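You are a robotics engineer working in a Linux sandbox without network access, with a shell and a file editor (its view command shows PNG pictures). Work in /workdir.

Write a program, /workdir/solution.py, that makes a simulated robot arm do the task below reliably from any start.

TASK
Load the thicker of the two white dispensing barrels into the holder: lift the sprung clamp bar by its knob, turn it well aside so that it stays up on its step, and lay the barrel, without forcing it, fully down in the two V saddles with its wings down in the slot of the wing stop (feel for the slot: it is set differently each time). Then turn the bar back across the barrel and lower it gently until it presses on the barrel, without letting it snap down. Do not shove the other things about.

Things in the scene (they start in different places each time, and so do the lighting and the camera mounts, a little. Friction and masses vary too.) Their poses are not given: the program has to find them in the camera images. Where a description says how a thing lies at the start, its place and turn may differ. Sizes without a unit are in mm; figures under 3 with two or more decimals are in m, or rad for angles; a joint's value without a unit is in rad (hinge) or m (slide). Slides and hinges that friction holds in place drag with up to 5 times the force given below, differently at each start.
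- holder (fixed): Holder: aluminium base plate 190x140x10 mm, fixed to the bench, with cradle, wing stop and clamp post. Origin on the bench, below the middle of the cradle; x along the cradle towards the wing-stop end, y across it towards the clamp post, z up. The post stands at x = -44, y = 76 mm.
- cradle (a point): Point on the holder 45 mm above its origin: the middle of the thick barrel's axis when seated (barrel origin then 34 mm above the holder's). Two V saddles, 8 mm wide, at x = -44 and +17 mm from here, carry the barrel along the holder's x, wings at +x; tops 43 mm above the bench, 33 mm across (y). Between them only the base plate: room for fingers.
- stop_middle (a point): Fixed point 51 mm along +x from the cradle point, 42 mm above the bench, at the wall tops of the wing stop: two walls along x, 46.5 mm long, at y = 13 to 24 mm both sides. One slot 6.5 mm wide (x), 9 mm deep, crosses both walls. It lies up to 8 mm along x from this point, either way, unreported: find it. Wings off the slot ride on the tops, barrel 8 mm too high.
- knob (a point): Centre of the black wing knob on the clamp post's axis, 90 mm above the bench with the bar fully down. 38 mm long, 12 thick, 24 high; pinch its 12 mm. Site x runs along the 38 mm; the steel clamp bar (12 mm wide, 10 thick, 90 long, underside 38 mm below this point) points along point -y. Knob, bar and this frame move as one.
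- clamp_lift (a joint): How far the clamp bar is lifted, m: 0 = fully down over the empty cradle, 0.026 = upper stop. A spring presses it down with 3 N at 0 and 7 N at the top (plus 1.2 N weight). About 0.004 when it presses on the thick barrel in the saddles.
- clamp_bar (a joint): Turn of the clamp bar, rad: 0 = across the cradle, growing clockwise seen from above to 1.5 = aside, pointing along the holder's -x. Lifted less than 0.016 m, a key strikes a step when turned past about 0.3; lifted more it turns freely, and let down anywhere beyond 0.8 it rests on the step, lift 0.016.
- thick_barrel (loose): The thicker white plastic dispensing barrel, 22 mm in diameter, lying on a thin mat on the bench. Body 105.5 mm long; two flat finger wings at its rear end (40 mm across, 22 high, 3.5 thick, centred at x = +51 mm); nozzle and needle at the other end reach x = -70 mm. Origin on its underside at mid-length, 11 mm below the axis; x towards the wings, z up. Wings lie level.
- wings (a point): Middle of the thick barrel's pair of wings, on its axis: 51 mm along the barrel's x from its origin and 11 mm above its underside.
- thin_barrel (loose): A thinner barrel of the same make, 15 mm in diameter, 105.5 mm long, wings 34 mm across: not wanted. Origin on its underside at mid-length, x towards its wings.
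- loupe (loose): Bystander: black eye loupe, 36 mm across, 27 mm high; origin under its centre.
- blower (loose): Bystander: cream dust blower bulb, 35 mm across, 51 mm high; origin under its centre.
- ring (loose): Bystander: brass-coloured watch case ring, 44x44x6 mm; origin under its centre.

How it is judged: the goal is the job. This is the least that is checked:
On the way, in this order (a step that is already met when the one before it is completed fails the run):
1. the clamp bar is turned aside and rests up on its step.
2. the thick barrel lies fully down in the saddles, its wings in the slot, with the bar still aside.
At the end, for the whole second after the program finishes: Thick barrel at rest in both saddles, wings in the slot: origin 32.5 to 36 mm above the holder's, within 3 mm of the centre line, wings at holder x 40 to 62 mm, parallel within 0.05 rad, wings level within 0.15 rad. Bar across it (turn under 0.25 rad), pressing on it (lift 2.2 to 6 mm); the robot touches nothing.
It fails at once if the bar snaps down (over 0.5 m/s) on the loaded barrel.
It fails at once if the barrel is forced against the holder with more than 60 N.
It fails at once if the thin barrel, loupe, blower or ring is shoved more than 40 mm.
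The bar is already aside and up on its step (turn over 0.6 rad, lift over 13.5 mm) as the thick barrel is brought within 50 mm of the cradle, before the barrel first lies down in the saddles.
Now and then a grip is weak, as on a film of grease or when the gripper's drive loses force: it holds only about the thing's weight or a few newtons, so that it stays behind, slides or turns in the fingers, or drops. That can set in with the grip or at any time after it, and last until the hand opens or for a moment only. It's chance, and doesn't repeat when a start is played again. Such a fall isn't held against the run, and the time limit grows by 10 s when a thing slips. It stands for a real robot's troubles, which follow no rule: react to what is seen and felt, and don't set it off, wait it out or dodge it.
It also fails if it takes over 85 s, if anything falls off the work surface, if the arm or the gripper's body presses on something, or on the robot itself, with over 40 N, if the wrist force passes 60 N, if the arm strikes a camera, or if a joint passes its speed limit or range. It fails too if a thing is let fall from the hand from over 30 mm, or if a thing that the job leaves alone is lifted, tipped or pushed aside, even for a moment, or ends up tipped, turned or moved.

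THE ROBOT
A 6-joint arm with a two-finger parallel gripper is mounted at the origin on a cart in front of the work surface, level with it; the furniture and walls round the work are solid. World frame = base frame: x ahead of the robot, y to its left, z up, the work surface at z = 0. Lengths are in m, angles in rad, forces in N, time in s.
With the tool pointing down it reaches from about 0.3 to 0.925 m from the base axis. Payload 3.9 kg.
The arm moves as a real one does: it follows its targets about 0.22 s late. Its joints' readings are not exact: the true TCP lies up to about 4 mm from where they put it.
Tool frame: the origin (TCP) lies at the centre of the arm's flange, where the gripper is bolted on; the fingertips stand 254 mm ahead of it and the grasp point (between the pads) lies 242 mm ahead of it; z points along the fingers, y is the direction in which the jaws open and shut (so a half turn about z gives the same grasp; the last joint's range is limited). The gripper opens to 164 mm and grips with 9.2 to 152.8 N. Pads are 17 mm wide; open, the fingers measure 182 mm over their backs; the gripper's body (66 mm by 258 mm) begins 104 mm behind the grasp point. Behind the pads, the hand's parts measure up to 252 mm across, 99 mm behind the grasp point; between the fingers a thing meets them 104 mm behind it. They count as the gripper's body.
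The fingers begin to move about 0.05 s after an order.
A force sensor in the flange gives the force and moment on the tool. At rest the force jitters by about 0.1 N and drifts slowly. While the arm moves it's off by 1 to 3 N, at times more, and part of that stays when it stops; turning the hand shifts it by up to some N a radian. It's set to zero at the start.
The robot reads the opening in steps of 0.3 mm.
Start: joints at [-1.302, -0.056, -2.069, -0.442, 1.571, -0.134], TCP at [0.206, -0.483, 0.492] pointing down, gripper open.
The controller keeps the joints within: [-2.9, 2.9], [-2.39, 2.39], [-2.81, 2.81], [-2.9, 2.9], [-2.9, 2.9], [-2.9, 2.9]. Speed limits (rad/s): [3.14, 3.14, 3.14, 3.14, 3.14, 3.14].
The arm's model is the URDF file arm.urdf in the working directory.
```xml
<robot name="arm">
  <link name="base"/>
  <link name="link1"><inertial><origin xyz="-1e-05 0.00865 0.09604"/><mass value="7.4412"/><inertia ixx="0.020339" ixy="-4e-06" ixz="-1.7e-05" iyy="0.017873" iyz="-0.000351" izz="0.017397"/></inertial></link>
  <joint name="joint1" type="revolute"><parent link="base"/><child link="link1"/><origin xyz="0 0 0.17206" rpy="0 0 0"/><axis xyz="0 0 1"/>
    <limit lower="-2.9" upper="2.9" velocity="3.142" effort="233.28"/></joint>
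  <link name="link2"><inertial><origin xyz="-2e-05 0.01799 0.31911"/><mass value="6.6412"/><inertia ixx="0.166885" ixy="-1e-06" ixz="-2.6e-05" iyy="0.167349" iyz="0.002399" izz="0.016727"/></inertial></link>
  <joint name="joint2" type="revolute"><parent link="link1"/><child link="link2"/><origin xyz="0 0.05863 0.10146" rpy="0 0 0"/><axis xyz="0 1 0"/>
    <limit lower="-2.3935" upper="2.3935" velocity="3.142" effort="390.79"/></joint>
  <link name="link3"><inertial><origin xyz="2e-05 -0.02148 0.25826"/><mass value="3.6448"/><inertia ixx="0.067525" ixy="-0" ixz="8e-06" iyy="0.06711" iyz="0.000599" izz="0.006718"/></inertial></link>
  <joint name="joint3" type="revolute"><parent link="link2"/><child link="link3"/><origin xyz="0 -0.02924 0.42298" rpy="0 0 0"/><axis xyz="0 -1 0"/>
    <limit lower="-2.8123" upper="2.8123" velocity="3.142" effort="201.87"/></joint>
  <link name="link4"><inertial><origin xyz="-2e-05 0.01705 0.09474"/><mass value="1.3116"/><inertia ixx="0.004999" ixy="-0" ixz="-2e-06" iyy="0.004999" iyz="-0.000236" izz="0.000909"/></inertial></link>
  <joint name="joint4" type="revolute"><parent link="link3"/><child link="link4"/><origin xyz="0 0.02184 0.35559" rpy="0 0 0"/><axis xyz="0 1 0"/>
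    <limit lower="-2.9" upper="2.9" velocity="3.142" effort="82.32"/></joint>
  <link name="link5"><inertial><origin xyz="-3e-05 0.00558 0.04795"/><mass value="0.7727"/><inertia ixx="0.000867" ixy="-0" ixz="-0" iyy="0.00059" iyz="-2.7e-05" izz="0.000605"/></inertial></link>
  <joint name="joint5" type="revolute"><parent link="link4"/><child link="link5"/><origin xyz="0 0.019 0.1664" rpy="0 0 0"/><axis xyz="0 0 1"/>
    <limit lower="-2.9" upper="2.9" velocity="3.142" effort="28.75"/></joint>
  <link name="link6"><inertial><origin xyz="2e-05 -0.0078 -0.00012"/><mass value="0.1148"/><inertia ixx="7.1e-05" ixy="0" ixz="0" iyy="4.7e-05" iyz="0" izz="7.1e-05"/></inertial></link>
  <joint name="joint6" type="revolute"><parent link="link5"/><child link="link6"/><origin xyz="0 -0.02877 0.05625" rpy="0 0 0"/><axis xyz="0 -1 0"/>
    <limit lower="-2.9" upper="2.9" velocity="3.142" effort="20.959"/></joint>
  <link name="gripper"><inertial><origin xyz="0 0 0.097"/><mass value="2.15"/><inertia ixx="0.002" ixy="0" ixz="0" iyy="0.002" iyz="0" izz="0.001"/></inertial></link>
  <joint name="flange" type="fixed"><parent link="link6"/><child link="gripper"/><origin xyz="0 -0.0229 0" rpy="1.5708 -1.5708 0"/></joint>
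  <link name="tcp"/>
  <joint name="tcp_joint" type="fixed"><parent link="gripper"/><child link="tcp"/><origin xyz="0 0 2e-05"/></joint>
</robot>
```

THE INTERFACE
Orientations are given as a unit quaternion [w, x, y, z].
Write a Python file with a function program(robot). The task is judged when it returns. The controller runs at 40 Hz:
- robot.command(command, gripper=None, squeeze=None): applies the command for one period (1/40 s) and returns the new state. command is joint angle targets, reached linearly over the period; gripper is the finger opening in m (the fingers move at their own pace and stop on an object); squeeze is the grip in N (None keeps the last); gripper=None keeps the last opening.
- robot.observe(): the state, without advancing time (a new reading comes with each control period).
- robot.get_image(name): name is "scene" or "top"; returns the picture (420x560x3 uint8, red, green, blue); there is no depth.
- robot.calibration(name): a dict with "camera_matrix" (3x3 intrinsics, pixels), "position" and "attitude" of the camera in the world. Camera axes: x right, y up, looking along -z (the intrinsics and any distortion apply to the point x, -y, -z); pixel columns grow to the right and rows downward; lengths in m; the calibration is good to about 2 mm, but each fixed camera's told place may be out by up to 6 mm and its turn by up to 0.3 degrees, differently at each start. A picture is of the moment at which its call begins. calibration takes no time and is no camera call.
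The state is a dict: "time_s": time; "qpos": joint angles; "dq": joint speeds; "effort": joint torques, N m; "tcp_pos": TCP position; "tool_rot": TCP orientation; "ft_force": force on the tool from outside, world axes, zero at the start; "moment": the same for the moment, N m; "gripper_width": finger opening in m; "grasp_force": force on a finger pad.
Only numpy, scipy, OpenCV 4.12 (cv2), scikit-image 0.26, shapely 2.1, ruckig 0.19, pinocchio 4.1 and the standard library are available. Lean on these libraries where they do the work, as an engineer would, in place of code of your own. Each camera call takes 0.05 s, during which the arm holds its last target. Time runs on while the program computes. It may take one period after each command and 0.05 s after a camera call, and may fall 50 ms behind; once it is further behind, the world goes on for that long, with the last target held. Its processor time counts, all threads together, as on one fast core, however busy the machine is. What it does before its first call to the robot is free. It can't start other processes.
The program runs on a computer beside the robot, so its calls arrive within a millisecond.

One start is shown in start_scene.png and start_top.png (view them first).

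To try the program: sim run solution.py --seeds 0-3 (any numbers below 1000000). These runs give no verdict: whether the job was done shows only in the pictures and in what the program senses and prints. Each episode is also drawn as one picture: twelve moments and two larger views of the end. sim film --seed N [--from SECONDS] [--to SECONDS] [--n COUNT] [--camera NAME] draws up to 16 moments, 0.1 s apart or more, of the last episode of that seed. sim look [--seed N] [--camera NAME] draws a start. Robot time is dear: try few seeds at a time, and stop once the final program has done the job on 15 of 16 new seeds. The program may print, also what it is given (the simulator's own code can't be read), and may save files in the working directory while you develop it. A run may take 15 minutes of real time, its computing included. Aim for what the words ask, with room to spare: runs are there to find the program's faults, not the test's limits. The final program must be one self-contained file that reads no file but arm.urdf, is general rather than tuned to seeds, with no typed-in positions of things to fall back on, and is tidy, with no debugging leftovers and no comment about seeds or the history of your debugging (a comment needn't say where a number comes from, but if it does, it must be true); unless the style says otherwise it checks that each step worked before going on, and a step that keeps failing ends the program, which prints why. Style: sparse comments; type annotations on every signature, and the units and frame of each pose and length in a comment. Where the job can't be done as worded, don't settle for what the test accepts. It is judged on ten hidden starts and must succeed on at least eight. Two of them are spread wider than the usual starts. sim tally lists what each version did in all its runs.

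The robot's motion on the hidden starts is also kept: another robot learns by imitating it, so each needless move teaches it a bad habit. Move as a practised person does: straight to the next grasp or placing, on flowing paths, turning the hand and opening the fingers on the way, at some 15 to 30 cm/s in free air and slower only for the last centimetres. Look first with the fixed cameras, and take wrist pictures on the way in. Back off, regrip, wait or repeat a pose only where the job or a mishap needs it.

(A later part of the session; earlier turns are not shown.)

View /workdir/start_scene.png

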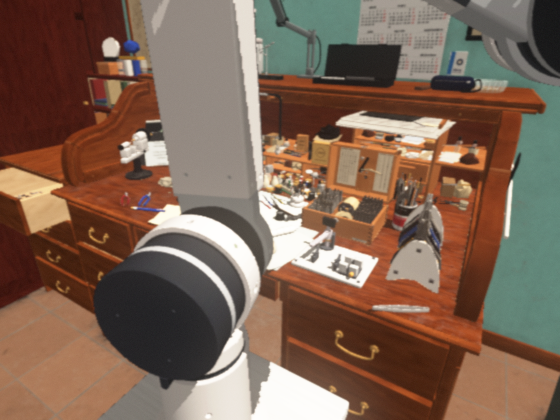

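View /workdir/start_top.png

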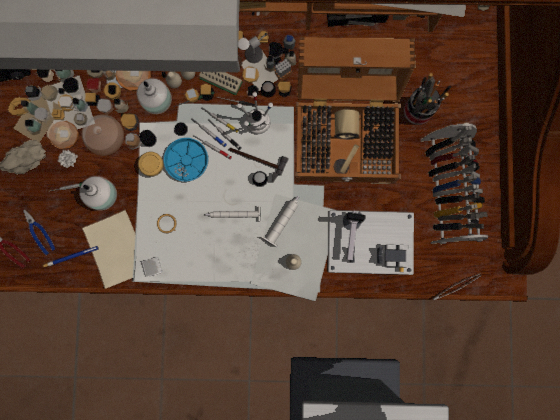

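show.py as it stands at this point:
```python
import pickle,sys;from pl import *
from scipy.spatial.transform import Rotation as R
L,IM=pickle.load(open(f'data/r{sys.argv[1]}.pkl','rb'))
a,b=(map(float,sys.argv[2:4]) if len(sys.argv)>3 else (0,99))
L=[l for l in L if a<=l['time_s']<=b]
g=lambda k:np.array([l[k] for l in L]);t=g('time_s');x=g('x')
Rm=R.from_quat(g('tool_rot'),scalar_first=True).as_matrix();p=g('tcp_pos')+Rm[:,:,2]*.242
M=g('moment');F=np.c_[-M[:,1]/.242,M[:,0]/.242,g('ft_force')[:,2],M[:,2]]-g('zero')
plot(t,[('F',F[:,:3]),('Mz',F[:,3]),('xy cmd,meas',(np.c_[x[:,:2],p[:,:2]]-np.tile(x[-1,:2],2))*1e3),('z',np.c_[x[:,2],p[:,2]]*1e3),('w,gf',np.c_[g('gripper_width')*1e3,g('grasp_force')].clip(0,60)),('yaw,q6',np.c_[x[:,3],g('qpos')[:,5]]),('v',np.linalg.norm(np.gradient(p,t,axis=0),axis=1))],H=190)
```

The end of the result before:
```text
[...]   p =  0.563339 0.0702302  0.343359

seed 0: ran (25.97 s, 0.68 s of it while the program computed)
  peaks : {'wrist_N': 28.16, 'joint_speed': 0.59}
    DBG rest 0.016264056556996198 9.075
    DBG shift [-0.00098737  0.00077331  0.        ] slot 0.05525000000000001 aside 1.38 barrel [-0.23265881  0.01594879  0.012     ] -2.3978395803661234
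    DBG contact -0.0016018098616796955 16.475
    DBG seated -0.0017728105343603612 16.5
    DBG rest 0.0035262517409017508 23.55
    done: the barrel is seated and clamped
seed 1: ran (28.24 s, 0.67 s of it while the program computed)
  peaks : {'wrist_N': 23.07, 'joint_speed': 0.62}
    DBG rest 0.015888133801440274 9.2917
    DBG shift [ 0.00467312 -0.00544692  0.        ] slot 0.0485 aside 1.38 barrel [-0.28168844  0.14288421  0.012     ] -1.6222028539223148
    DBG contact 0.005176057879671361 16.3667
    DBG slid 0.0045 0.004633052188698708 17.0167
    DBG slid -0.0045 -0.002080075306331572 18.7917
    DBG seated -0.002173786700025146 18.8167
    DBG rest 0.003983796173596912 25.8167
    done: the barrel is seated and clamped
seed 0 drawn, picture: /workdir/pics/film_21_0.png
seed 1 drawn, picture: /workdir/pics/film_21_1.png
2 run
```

View /workdir/pics/film_21_1.png

```bash
cd /workdir; python show.py 1; cp z.png z2.png; python show.py 1 15.5 20
```

View /workdir/z2.png

View /workdir/z.png

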